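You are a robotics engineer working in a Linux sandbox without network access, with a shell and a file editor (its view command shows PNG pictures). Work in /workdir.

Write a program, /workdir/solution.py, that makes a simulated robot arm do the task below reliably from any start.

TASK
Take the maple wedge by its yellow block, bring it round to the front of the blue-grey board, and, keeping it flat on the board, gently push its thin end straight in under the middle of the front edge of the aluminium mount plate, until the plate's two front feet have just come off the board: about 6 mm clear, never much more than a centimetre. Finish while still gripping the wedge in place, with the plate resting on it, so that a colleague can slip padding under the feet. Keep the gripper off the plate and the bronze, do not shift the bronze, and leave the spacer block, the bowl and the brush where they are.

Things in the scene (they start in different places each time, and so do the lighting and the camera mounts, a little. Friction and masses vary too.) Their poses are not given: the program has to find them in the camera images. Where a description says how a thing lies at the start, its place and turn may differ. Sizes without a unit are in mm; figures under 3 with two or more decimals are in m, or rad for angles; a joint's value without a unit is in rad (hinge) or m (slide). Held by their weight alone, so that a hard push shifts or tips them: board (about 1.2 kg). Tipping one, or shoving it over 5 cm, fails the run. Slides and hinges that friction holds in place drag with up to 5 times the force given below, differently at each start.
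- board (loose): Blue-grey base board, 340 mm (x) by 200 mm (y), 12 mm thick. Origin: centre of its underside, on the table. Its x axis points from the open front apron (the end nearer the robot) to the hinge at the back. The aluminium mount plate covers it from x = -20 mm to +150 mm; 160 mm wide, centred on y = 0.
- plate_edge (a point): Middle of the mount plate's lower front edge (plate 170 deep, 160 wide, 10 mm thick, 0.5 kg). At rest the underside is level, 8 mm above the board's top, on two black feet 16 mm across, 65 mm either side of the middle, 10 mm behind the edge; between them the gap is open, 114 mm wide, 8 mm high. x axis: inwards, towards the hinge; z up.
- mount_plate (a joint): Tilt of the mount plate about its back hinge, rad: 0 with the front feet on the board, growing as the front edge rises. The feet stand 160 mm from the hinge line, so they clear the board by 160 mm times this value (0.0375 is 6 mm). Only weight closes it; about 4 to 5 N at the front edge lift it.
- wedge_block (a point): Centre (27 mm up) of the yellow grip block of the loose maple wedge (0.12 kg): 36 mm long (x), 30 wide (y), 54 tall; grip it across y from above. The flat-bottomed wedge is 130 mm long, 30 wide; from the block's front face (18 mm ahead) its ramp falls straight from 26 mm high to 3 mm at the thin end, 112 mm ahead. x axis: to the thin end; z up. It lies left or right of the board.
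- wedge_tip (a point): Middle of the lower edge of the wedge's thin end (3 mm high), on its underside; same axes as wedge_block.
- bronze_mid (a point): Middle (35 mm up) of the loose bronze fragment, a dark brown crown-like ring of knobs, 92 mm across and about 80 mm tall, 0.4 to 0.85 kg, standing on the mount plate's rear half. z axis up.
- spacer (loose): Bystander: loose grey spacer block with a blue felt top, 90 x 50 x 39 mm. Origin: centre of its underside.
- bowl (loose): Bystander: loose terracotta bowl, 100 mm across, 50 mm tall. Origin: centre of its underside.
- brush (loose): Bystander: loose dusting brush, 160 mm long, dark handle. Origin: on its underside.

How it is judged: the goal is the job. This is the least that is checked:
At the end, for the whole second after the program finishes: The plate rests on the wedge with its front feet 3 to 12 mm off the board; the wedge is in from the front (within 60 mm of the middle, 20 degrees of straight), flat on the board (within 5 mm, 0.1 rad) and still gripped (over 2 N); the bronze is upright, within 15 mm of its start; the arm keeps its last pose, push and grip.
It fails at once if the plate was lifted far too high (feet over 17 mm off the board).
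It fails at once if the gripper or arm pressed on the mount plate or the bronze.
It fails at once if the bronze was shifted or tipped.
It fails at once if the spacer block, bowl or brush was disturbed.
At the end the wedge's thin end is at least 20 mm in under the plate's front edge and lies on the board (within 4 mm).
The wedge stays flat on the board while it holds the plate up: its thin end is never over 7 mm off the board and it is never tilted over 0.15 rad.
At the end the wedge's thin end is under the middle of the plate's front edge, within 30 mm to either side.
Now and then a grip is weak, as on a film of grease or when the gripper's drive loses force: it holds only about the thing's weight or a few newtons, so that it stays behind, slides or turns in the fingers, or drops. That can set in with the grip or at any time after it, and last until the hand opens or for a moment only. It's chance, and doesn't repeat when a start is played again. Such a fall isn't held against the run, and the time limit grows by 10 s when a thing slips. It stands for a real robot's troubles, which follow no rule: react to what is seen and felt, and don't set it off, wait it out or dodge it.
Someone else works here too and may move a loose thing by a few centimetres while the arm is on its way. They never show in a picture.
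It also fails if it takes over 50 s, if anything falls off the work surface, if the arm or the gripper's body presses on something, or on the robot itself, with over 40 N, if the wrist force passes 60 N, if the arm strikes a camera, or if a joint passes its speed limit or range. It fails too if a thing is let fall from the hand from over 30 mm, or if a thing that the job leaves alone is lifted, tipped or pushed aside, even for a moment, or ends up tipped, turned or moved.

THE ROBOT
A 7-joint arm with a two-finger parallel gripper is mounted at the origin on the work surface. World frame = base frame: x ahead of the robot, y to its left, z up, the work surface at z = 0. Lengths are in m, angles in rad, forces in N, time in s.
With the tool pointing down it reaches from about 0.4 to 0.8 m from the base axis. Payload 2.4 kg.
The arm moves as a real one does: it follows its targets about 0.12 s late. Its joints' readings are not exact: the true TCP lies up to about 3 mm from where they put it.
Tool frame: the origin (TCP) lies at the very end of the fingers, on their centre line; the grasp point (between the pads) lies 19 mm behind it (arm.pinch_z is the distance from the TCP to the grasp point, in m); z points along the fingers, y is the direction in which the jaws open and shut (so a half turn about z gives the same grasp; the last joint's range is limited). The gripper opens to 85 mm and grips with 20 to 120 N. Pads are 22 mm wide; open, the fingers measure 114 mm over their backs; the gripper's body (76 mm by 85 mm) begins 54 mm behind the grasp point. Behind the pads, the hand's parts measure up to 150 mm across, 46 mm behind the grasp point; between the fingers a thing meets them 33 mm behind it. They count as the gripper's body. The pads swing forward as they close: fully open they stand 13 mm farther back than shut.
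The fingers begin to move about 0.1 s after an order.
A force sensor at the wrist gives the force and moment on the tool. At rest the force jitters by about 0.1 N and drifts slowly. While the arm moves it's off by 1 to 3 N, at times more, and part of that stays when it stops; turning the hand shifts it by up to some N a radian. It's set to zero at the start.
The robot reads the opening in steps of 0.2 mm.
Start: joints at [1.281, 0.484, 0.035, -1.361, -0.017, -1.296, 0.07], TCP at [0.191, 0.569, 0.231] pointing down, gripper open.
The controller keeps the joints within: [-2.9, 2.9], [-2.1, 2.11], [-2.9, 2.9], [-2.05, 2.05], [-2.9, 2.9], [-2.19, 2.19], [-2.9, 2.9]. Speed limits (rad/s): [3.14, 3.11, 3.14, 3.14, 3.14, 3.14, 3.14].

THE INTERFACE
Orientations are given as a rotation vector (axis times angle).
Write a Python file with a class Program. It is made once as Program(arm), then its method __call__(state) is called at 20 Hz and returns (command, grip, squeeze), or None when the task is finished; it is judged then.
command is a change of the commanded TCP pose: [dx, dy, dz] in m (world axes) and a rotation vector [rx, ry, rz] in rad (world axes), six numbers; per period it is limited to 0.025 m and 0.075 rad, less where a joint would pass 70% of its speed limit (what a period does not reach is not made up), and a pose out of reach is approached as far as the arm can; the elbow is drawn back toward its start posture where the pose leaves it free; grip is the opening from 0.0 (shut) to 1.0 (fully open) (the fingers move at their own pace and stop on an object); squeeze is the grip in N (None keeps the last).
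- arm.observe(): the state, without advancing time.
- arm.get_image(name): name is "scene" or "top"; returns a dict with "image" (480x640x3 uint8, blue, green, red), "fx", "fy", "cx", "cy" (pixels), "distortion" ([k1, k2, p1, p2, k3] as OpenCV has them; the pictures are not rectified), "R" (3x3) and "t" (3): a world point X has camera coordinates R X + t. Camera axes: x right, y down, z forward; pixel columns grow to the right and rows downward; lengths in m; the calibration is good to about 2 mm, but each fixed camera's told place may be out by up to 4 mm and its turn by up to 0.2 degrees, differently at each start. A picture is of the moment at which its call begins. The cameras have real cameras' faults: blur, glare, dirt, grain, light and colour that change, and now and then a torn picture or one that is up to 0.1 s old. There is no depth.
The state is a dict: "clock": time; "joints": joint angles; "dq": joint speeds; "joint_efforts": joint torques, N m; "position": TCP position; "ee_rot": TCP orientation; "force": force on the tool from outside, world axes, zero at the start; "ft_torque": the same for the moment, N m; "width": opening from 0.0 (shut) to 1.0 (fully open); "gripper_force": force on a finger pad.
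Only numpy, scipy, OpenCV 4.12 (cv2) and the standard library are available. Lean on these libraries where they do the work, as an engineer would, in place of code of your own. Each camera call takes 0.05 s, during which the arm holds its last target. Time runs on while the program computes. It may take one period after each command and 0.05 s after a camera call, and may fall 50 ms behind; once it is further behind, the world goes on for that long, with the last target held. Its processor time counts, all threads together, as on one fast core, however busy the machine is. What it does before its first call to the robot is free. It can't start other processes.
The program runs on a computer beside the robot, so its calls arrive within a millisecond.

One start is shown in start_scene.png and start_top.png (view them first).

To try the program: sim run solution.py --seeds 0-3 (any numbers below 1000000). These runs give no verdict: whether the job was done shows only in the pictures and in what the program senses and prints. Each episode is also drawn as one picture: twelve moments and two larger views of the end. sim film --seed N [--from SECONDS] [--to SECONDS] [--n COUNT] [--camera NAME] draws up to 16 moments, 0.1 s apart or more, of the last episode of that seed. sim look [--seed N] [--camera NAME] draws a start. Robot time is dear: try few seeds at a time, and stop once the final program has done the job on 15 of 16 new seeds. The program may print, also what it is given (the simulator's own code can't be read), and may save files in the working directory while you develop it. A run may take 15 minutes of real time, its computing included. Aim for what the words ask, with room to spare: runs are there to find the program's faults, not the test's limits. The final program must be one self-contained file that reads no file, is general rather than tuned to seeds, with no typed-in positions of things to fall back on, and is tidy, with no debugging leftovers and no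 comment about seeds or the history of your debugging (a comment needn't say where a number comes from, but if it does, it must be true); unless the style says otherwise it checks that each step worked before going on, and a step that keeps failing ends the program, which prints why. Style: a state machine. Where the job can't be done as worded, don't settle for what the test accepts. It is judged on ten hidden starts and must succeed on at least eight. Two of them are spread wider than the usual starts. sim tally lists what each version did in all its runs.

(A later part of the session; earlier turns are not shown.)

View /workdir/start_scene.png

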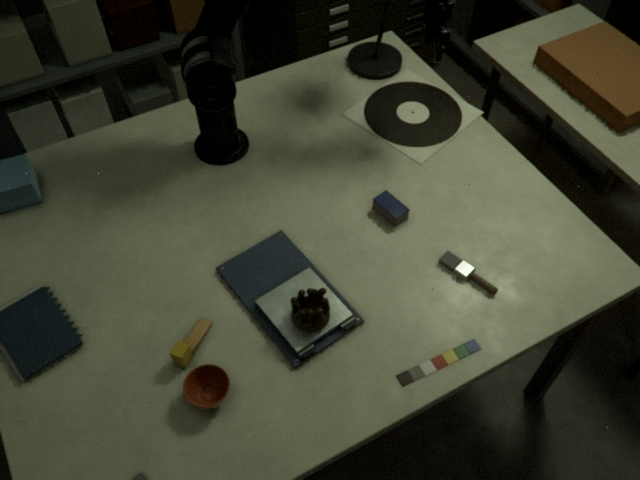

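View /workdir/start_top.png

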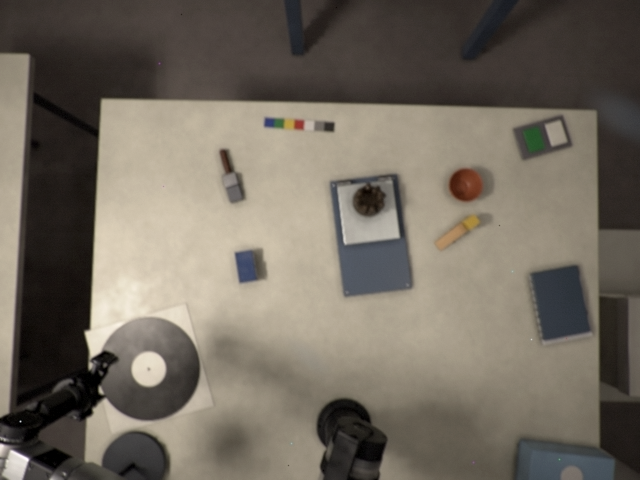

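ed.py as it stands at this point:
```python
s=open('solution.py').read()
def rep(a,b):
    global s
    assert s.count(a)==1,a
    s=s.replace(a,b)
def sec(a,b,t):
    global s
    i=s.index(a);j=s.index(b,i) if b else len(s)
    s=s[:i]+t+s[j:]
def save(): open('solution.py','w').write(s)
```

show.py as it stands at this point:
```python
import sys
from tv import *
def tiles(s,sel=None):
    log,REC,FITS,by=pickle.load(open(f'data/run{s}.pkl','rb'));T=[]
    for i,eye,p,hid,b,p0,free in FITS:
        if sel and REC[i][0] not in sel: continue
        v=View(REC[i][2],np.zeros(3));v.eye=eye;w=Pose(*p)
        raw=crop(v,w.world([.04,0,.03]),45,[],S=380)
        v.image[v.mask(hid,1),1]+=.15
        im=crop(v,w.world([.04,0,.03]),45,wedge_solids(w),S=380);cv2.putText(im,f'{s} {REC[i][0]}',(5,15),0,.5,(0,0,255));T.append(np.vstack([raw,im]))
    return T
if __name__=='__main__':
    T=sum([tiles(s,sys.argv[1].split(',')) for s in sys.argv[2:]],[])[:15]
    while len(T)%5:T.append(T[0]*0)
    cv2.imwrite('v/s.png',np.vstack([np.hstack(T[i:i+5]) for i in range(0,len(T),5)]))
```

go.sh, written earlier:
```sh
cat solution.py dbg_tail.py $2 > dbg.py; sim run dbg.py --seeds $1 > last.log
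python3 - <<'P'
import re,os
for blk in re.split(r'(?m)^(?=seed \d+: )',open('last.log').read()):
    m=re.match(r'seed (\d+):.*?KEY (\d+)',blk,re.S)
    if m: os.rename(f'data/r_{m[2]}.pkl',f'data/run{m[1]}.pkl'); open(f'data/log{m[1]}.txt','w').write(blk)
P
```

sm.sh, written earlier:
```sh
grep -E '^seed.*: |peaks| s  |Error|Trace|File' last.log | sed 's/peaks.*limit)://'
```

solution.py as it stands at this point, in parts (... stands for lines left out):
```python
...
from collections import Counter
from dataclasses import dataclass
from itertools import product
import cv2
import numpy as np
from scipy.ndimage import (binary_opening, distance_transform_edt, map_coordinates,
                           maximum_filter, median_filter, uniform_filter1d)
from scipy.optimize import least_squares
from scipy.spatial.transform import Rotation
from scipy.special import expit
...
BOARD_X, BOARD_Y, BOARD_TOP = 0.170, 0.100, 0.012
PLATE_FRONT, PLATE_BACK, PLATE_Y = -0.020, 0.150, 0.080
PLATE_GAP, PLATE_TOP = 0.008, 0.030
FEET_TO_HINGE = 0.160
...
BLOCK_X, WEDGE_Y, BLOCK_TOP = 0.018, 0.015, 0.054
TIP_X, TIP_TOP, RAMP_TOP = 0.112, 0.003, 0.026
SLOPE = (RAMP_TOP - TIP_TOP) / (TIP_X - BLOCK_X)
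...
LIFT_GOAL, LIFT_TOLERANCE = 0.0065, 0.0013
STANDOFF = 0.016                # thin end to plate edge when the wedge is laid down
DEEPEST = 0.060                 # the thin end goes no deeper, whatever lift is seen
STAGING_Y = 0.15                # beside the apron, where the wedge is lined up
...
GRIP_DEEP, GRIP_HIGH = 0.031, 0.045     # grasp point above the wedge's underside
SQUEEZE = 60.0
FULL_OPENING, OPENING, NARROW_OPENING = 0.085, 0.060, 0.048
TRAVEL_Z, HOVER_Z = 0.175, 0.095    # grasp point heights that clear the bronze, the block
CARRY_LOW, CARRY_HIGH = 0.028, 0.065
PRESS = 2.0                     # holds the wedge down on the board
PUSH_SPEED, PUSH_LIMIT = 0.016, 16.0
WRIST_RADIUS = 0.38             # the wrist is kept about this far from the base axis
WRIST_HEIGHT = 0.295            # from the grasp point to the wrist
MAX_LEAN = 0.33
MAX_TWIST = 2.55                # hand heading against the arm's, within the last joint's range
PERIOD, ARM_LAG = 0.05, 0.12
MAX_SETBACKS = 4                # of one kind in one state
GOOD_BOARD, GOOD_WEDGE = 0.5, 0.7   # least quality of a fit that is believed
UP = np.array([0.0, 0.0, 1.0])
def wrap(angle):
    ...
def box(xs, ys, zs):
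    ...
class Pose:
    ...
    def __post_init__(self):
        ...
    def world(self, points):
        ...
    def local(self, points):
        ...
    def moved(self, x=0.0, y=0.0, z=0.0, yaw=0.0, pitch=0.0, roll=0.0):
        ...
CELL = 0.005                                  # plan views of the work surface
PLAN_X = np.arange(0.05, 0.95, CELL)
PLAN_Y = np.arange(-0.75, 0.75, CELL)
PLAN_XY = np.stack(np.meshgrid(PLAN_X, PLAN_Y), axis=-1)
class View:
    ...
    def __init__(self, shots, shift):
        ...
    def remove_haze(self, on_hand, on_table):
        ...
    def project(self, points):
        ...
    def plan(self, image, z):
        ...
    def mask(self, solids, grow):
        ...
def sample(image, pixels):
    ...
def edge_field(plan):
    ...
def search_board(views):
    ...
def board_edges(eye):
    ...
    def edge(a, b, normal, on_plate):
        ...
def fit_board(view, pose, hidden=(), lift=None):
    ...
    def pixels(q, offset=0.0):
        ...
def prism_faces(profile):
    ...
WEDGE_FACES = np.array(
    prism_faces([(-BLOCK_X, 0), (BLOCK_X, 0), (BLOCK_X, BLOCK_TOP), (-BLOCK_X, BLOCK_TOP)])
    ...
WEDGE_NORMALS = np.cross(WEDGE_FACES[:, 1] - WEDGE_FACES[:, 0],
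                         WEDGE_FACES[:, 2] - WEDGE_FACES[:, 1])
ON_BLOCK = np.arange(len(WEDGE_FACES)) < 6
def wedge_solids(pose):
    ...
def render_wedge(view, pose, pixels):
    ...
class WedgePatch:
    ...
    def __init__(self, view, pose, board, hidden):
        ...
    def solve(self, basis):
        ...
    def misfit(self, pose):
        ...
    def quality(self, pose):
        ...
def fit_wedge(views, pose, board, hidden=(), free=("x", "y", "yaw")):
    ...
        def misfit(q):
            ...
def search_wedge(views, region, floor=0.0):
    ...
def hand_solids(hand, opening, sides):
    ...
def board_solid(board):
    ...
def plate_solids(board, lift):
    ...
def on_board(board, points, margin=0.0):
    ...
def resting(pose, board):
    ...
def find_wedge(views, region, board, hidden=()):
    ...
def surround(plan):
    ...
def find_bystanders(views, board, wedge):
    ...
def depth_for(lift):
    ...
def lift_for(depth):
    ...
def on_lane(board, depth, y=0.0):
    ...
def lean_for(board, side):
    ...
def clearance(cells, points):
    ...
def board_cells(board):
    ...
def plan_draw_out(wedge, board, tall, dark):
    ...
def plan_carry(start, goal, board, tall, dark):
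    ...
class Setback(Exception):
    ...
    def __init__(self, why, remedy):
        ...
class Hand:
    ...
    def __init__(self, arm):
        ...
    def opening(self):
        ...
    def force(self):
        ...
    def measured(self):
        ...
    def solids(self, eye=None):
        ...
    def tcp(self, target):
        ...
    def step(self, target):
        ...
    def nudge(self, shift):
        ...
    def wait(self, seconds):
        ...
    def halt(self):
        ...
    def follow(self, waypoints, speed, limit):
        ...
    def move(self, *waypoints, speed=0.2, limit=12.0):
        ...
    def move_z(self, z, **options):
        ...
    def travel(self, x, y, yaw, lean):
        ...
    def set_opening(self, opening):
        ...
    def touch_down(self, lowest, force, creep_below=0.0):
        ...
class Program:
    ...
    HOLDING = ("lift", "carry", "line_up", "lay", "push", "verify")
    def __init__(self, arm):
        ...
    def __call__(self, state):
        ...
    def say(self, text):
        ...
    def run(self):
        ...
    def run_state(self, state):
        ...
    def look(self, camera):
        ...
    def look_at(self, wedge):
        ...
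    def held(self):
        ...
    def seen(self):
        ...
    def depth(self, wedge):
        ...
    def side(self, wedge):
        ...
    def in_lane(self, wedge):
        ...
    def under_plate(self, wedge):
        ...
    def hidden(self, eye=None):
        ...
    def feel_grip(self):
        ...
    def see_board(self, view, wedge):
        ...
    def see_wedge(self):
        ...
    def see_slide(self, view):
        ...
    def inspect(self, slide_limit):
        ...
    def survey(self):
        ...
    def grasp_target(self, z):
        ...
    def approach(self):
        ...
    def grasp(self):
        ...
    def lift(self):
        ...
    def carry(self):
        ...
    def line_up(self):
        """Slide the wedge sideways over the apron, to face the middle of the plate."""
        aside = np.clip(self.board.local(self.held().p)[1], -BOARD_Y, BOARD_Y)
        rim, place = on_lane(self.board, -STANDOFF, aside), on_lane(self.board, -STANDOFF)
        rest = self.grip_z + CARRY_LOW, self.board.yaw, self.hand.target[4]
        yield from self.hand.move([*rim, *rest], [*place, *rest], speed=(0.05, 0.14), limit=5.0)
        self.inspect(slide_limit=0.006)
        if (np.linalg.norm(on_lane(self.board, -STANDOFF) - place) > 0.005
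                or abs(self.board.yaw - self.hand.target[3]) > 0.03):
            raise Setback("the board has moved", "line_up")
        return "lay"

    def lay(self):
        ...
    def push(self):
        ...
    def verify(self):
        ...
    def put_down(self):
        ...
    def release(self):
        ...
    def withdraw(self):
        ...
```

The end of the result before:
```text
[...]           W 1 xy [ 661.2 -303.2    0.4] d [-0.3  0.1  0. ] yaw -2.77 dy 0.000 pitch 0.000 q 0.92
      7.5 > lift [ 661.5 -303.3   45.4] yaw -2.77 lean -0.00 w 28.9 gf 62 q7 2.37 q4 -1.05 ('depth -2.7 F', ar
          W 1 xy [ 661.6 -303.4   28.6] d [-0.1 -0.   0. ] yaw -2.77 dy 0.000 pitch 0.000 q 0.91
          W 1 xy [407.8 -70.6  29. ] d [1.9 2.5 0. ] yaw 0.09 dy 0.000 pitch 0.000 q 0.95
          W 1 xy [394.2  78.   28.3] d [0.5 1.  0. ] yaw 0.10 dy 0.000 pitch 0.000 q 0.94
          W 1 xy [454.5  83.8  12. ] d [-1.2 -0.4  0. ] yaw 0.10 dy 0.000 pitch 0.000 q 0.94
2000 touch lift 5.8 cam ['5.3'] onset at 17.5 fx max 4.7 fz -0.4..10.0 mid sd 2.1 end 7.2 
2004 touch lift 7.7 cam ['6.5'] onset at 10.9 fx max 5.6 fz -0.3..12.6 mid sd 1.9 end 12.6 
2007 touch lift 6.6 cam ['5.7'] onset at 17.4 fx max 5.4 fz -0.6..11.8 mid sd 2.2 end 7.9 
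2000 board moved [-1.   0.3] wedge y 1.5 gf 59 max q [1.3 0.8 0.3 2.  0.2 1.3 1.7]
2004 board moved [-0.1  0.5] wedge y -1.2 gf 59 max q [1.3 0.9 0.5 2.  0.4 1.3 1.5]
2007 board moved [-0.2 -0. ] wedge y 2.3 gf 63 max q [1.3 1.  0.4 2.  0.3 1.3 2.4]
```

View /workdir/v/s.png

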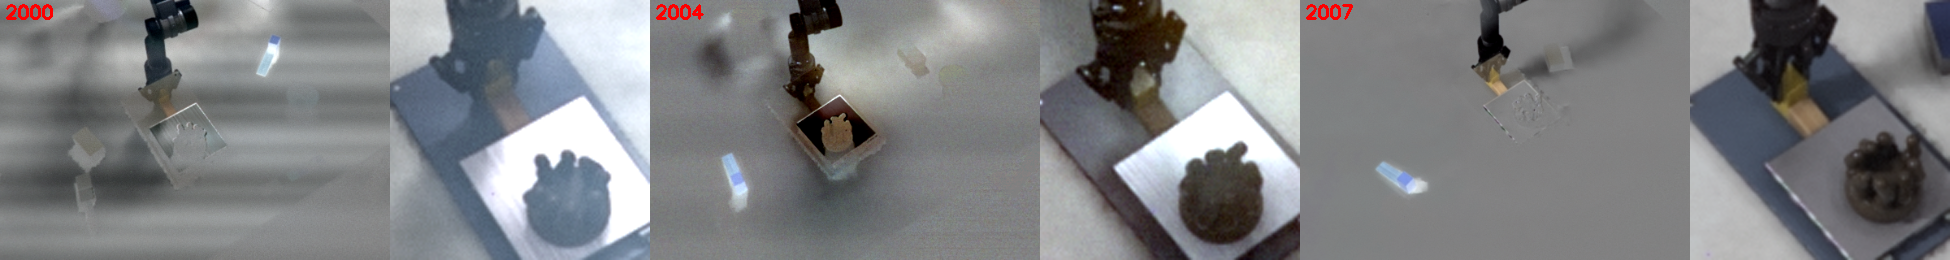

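```bash
cd /workdir; python3 - <<'E'
from ed import *
rep('''        rim, place = on_lane(self.board, -STANDOFF, aside), on_lane(self.board, -STANDOFF)
''','''        depth = -STANDOFF - self.seen_offset @ self.board.R[:, 0]
        rim, place = on_lane(self.board, depth, aside), on_lane(self.board, depth)
''')
rep('on_lane(self.board, -STANDOFF) - place','on_lane(self.board, depth) - place')
save()
E
(cat inj.py; cat <<'E'
MODE='carry'
_R=Program
class Program(_R):
    once=False
    def see_wedge(s):
        r=super().see_wedge()
        if s.name=='release' and not s.once:
            s.once=True; raise Setback('TEST lost','withdraw')
        return r
E
) > i2.py; bash go.sh 2007 i2.py; bash sm.sh; sed -n '/INJECT/,$p' last.log | grep -v ' B '| cut -c1-110; python3 show.py release,survey 2007
```

View /workdir/v/s.png

```text
seed 2007: ran (32.98 s, 0.58 s of it while the program computed)
   {'wrist_N': 14.16, 'joint_speed': 0.44}; upsets: ['wedge was moved 34 mm at 3.6 s']
      4.3 s  approach: the wedge has moved
      9.5 s  INJECT carry
      9.7 s  carry: the grip has gone weak
     11.6 s  release: TEST lost
     31.7 s  done: the feet are 5.9 mm clear
seed 2007 drawn, picture: /workdir/pics/film_65_2007.png
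      9.5 s  INJECT carry
      9.7 s  carry: the grip has gone weak
      9.7 > put_down [ 584.4 -252.    73.9] yaw -2.01 lean -0.00 w 32.6 gf 0 q7 1.73 q4 -1.45 ('depth -23.8 F'
     10.2 > release [ 571.  -243.1   73.6] yaw -1.86 lean -0.00 w 12.3 gf 5 q7 1.59 q4 -1.51 ('depth -21.2 F',
          W 1 xyyw [ 578.7 -246.4    0. ] d [ 8.1 -3.3  0. ] yaw -1.88 dy -0.020 pitch 0.000 q 0.97
     11.6 s  release: TEST lost
     11.6 > withdraw [ 569.4 -241.8   95.4] yaw -1.86 lean -0.00 w 59.9 gf 0 q7 1.56 q4 -1.49 ('depth -22.7 F'
     13.3 > survey [ 310.3 -392.3  175.8] yaw -2.36 lean -0.00 w 59.9 gf 0 q7 1.48 q4 -1.73 ('depth -339.5 F',
          W 2 xyyw [ 581.3 -247.2    0. ] d [1.3 2.8 0. ] yaw -1.90 dy -0.012 pitch 0.000 q 0.97
     13.4 > approach [ 310.7 -391.9  175.4] yaw -2.36 lean 0.00 w 59.9 gf 0 q7 1.48 q4 -1.73 ('depth -340.2 F'
          W 1 xyyw [ 580.9 -247.4    0. ] d [-0.4 -0.2  0. ] yaw -1.90 dy -0.005 pitch 0.000 q 0.97
          W 1 xyyw [ 579.8 -246.5    0. ] d [-1.1  1.   0. ] yaw -1.89 dy 0.014 pitch 0.000 q 0.97
     16.5 > grasp [ 581.1 -247.1   95.6] yaw -1.90 lean -0.00 w 59.9 gf 0 q7 1.60 q4 -1.44 ('depth -16.3 F', a
          W 1 xy [ 580.5 -247.     0.3] d [ 0.8 -1.   0. ] yaw -1.89 dy 0.000 pitch 0.000 q 0.98
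     18.5 > lift [ 579.7 -246.    31.3] yaw -1.89 lean -0.00 w 29.3 gf 60 q7 1.58 q4 -1.47 ('depth -16.0 F', a
          W 1 xy [ 581.  -246.8   28.3] d [0.3 0.2 0. ] yaw -1.89 dy 0.000 pitch 0.000 q 0.98
     19.7 > carry [ 579.9 -246.1   59.3] yaw -1.89 lean -0.00 w 29.3 gf 59 q7 1.57 q4 -1.46 ('depth -15.9 F', 
          plan [  58.   -24.6 -188.8] [ 43.3 -16.  -40.1] [40.6 -7.4  9.5] True
          W 1 xy [409.3 -70.6  29.3] d [1.3 3.1 0. ] yaw 0.10 dy 0.000 pitch 0.000 q 0.96
     22.0 > line_up [406.9 -73.1  60.3] yaw 0.10 lean -0.00 w 29.3 gf 59 q7 -0.34 q4 -2.04 ('depth -15.5 F', a
          W 1 xy [392.6  77.1  28.4] d [0.8 0.7 0. ] yaw 0.09 dy 0.000 pitch 0.000 q 0.95
     24.5 > lay [389.4  74.   59.4] yaw 0.09 lean -0.00 w 29.3 gf 59 q7 -0.10 q4 -2.04 ('depth -18.2 F', array
     26.8 > push [389.6  74.9  43.1] yaw 0.10 lean -0.00 w 29.3 gf 61 q7 -0.15 q4 -2.04 ('depth -18.0 F', arra
     31.4 > verify [452.5  80.8  43.2] yaw 0.10 lean 0.00 w 29.3 gf 61 q7 -0.14 q4 -1.88 ('depth 45.3 F', arra
          W 1 xy [454.6  83.8  12.3] d [-1.2 -0.1  0. ] yaw 0.10 dy 0.000 pitch 0.000 q 0.95
     31.7 s  done: the feet are 5.9 mm clear
    KEY 451031
seed 2007 drawn, picture: /workdir/pics/film_65_2007.png
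1 run
```

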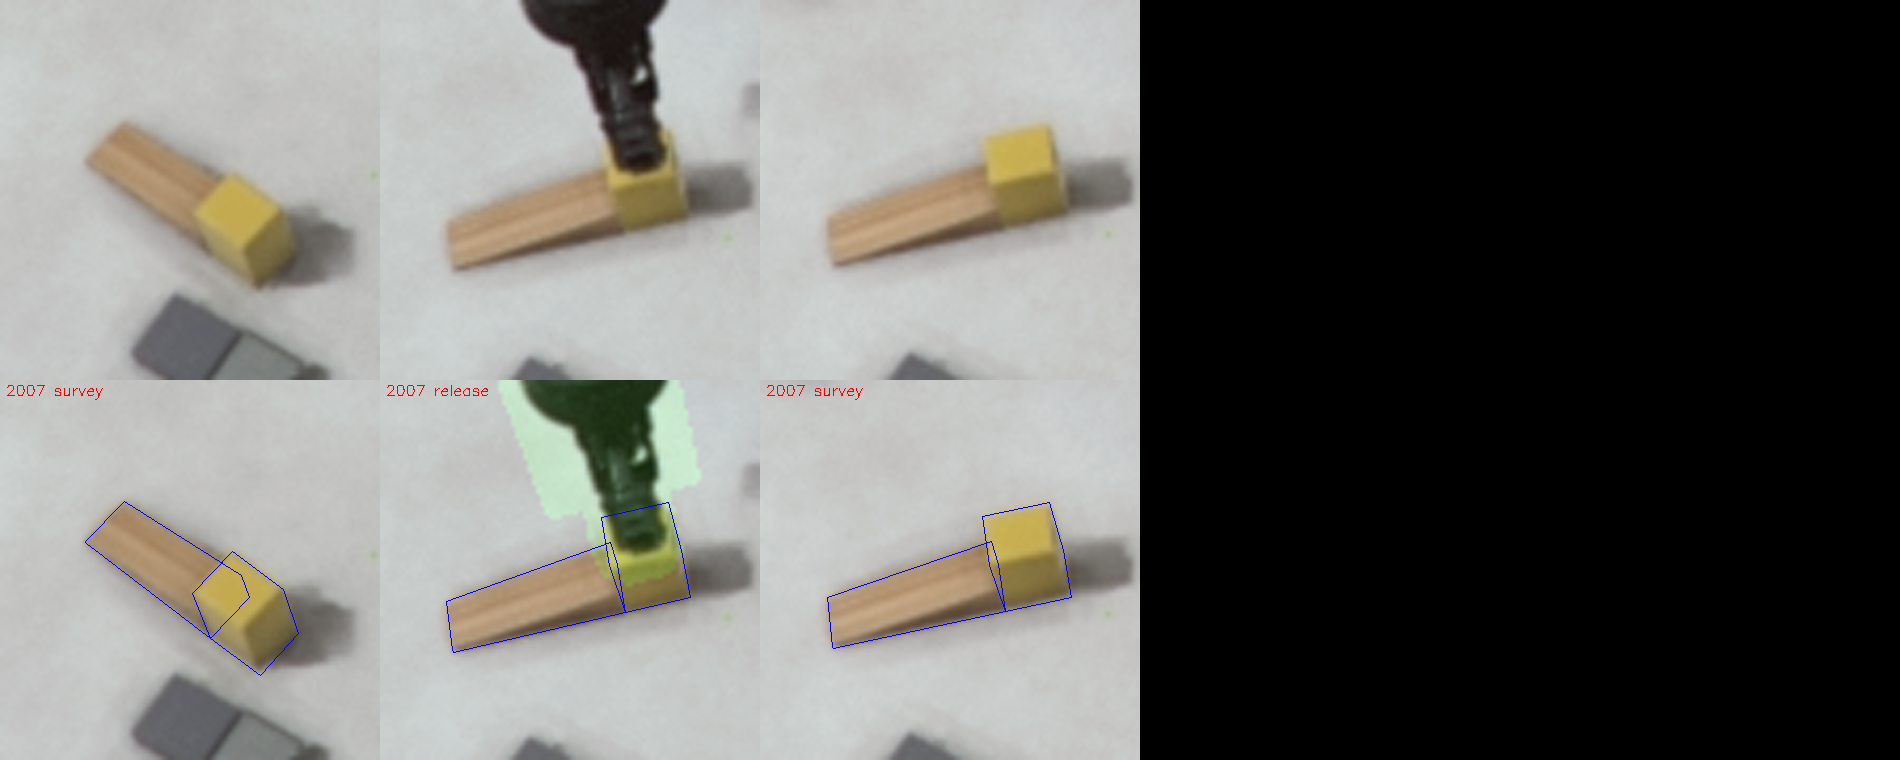

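```bash
cd /workdir; md5sum solution.py; sim run solution.py --seeds 5000-5007 > last.log; cp last.log f2.log; bash sm.sh | grep -v drawn
```

```text
35879cbc0017b7f0bb4567505647aa13  solution.py
seed 5000: ran (22.46 s, 0.41 s of it while the program computed)
   {'wrist_N': 10.4, 'joint_speed': 0.29}; upsets: ['wedge was moved 32 mm at 1.6 s']
      3.3 s  approach: the wedge has moved
     19.7 s  verify: the feet are 4.9 mm clear
     21.2 s  done: the feet are 6.3 mm clear
seed 5001: ran (33.84 s, 0.24 s of it while the program computed)
   {'wrist_N': 9.24, 'joint_speed': 0.37}
     32.5 s  done: the feet are 5.7 mm clear
seed 5002: ran (21.52 s, 0.27 s of it while the program computed)
   {'wrist_N': 10.55, 'joint_speed': 0.35}; upsets: ['wedge was moved 31 mm at 3.0 s']
      3.9 s  approach: the wedge has moved
     20.2 s  done: the feet are 5.7 mm clear
seed 5003: ran (20.09 s, 0.29 s of it while the program computed)
   {'wrist_N': 11.47, 'joint_speed': 0.27}; upsets: ['wedge was moved 25 mm at 1.8 s']
      2.6 s  approach: the wedge has moved
     18.8 s  done: the feet are 6.5 mm clear
seed 5004: ran (28.68 s, 0.23 s of it while the program computed)
   {'wrist_N': 19.97, 'joint_speed': 0.24}
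     14.4 s  lay: the wedge touched too early to be flat
     27.4 s  done: the feet are 5.5 mm clear
seed 5005: ran (31.24 s, 0.24 s of it while the program computed)
   {'wrist_N': 10.49, 'joint_speed': 0.38}
     29.9 s  done: the feet are 6.3 mm clear
seed 5006: ran (33.67 s, 0.28 s of it while the program computed)
   {'wrist_N': 11.57, 'joint_speed': 0.42}
     32.4 s  done: the feet are 6.0 mm clear
seed 5007: ran (19.54 s, 0.29 s of it while the program computed)
   {'wrist_N': 13.81, 'joint_speed': 0.2}
     18.2 s  done: the feet are 5.9 mm clear
```

```bash
cd /workdir; md5sum solution.py; sim run solution.py --seeds 5008-5015 > last.log; cp last.log f3.log; bash sm.sh | grep -v drawn
cat > fin.py <<'E'
import subprocess,cv2,numpy as np
for p in range(2):
  T=[]
  for s in range(5000+8*p,5008+8*p):
    f=subprocess.run(f'sim film --seed {s} --n 2 --camera scene'.split(),capture_output=True,text=True).stdout.split()[-1]
    im=cv2.imread(f).astype('float32');a,z=im[130:440,70:530],im[130:440,670:1130];a=a/np.median(a);z=z/np.median(z)
    t=np.clip(np.hstack([z*170,128+250*cv2.GaussianBlur(z-a,(0,0),.8)]),0,255).astype('uint8');cv2.putText(t,str(s),(5,18),0,.6,(0,0,255),2);T.append(t)
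  cv2.imwrite(f'v/f{p}.png',np.vstack([np.hstack(T[i:i+2]) for i in range(0,8,2)]))
E
python3 fin.py; sim tally | tail -12
```

View /workdir/v/f0.png

View /workdir/v/f1.png

```text
35879cbc0017b7f0bb4567505647aa13  solution.py
seed 5008: ran (25.07 s, 0.28 s of it while the program computed)
   {'wrist_N': 10.69, 'joint_speed': 0.34}
      6.2 s  lift: the grip has gone weak
     23.8 s  done: the feet are 6.6 mm clear
seed 5009: ran (22.77 s, 0.32 s of it while the program computed)
   {'wrist_N': 15.46, 'joint_speed': 0.37}; upsets: ['wedge was moved 29 mm at 3.4 s']
      4.2 s  approach: the wedge has moved
     21.5 s  done: the feet are 5.8 mm clear
seed 5010: ran (21.97 s, 0.28 s of it while the program computed)
   {'wrist_N': 10.81, 'joint_speed': 0.35}; upsets: ['wedge was moved 34 mm at 3.5 s']
      4.4 s  approach: the wedge has moved
     20.7 s  done: the feet are 6.0 mm clear
seed 5011: ran (21.47 s, 0.28 s of it while the program computed)
   {'wrist_N': 11.34, 'joint_speed': 0.29}
     20.2 s  done: the feet are 5.9 mm clear
seed 5012: ran (26.4 s, 0.25 s of it while the program computed)
   {'wrist_N': 12.52, 'joint_speed': 0.39}
      7.0 s  lift: the wedge did not come up with the hand
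     25.1 s  done: the feet are 5.7 mm clear
seed 5013: ran (32.78 s, 0.33 s of it while the program computed)
   {'wrist_N': 11.35, 'joint_speed': 0.36}; upsets: ['wedge was moved 25 mm at 1.9 s']
      2.5 s  approach: the wedge has moved
     30.0 s  verify: the feet are 4.9 mm clear
     31.5 s  done: the feet are 6.6 mm clear
seed 5014: ran (20.5 s, 0.25 s of it while the program computed)
   {'wrist_N': 10.31, 'joint_speed': 0.44}
     19.2 s  done: the feet are 6.1 mm clear
seed 5015: ran (21.52 s, 0.28 s of it while the program computed)
   {'wrist_N': 10.8, 'joint_speed': 0.49}; upsets: ['wedge was moved 31 mm at 3.4 s']
      4.0 s  approach: the wedge has moved
     20.2 s  done: the feet are 5.9 mm clear
version 12, dbg.py: 1 runs, on seeds 8; peak wrist force 17 N, highest fall 0 mm, largest shift of a thing to be left alone 5 mm
version 13, dbg.py: 1 runs, on seeds 16; peak wrist force 15 N, highest fall 0 mm, largest shift of a thing to be left alone 4 mm
version 14, dbg.py: 1 runs, on seeds 11; peak wrist force 11 N, highest fall 1 mm, largest shift of a thing to be left alone 4 mm
version 15, dbg.py: 8 runs, on seeds 100-107; peak wrist force 12 N, highest fall 2 mm, largest shift of a thing to be left alone 5 mm
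version 16, dbg.py: 1 runs, on seeds 102; peak wrist force 11 N, highest fall 0 mm, largest shift of a thing to be left alone 4 mm
version 17, solution.py: 8 runs, on seeds 2000-2007; peak wrist force 17 N, highest fall 1 mm, largest shift of a thing to be left alone 5 mm
version 18, dbg.py: 1 runs, on seeds 2007; peak wrist force 15 N, highest fall 0 mm, largest shift of a thing to be left alone 2 mm
version 19, dbg.py: 1 runs, on seeds 2000; peak wrist force 16 N, highest fall 0 mm, largest shift of a thing to be left alone 0 mm
version 20, dbg.py: 1 runs, on seeds 2004; peak wrist force 8 N, highest fall 1 mm, largest shift of a thing to be left alone 0 mm
version 21, dbg.py: 3 runs, on seeds 2000,2004,2007; peak wrist force 14 N, highest fall 1 mm, largest shift of a thing to be left alone 5 mm
version 22, dbg.py: 1 runs, on seeds 2007; peak wrist force 14 N, highest fall 16 mm, largest shift of a thing to be left alone 5 mm
version 23, solution.py as it stands: 16 runs, on seeds 5000-5015; peak wrist force 20 N, highest fall 1 mm, largest shift of a thing to be left alone 6 mm
```

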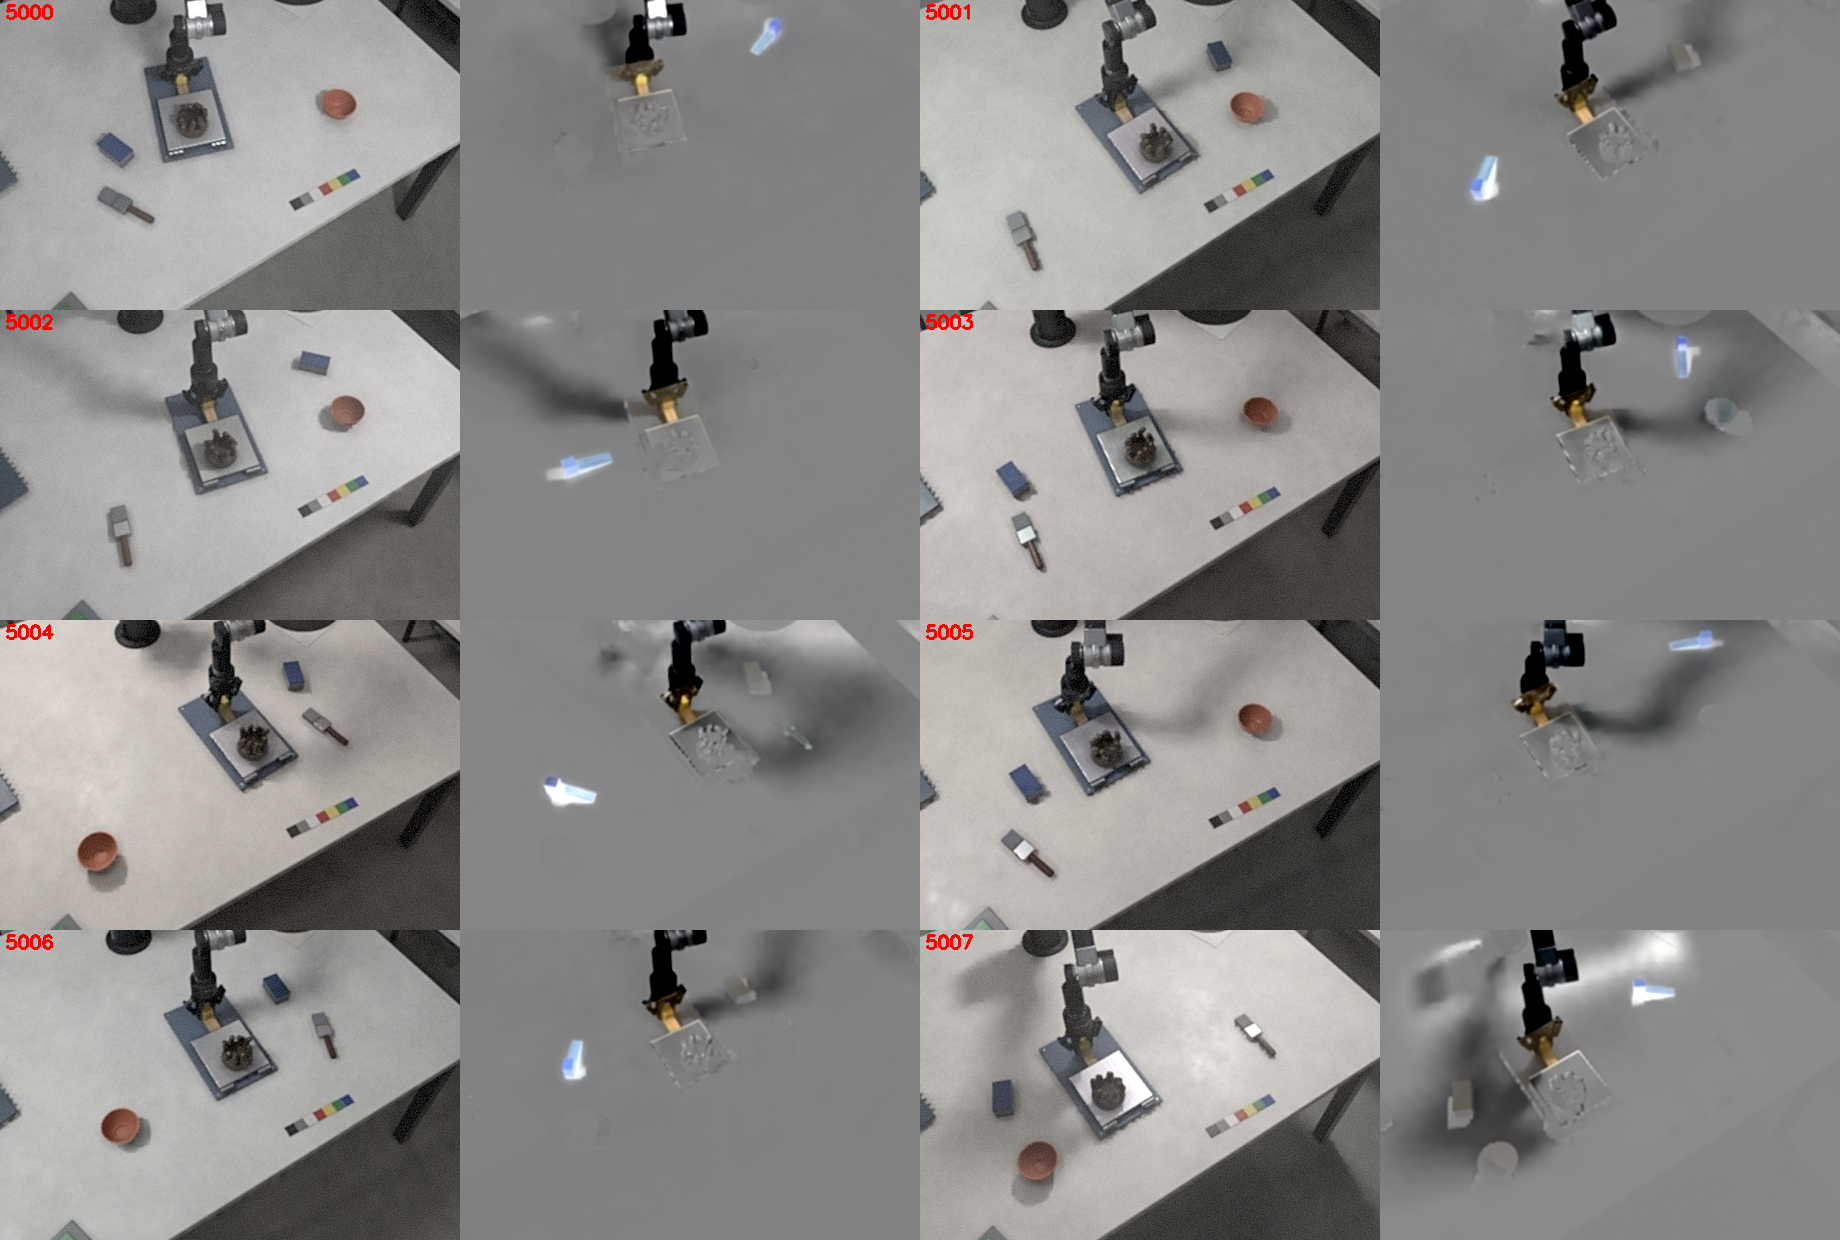

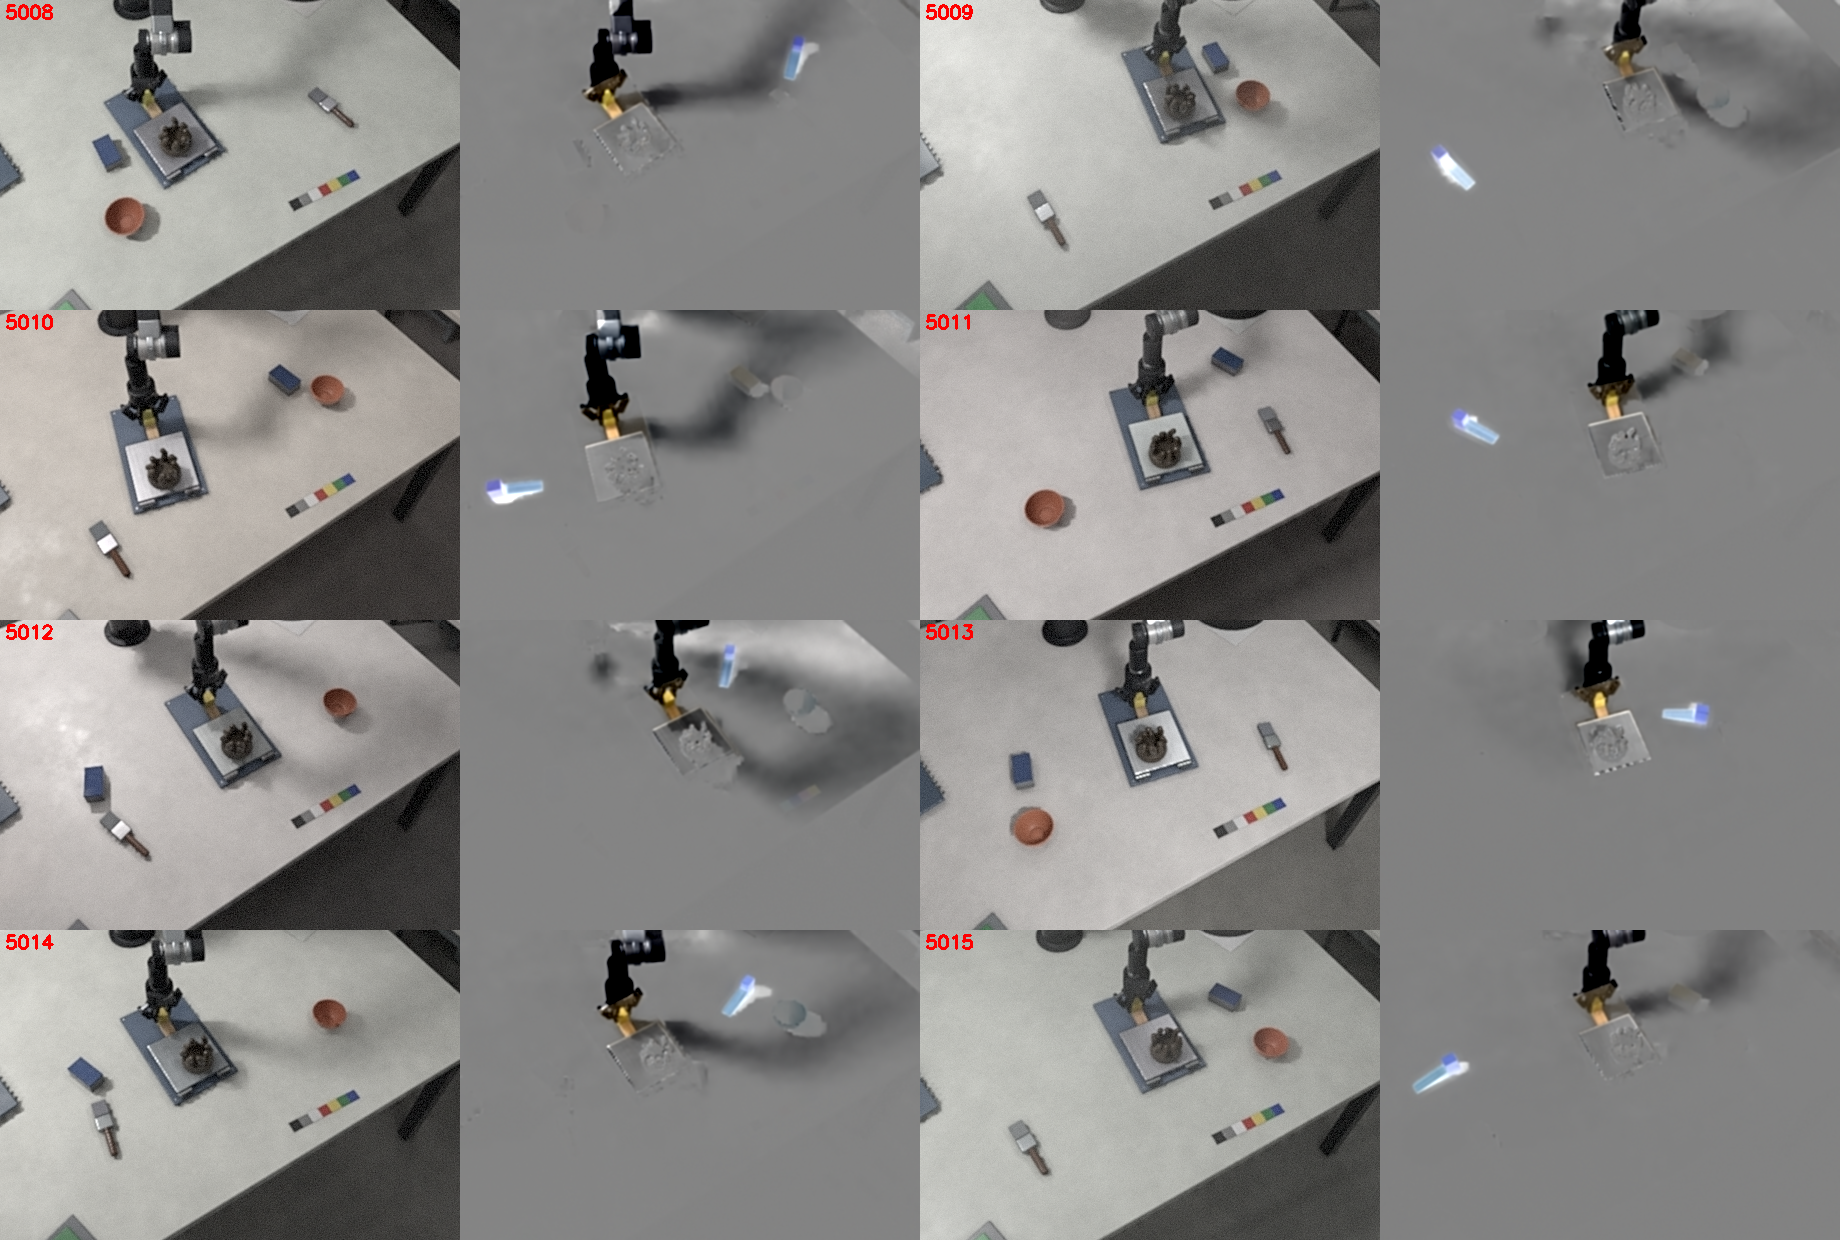

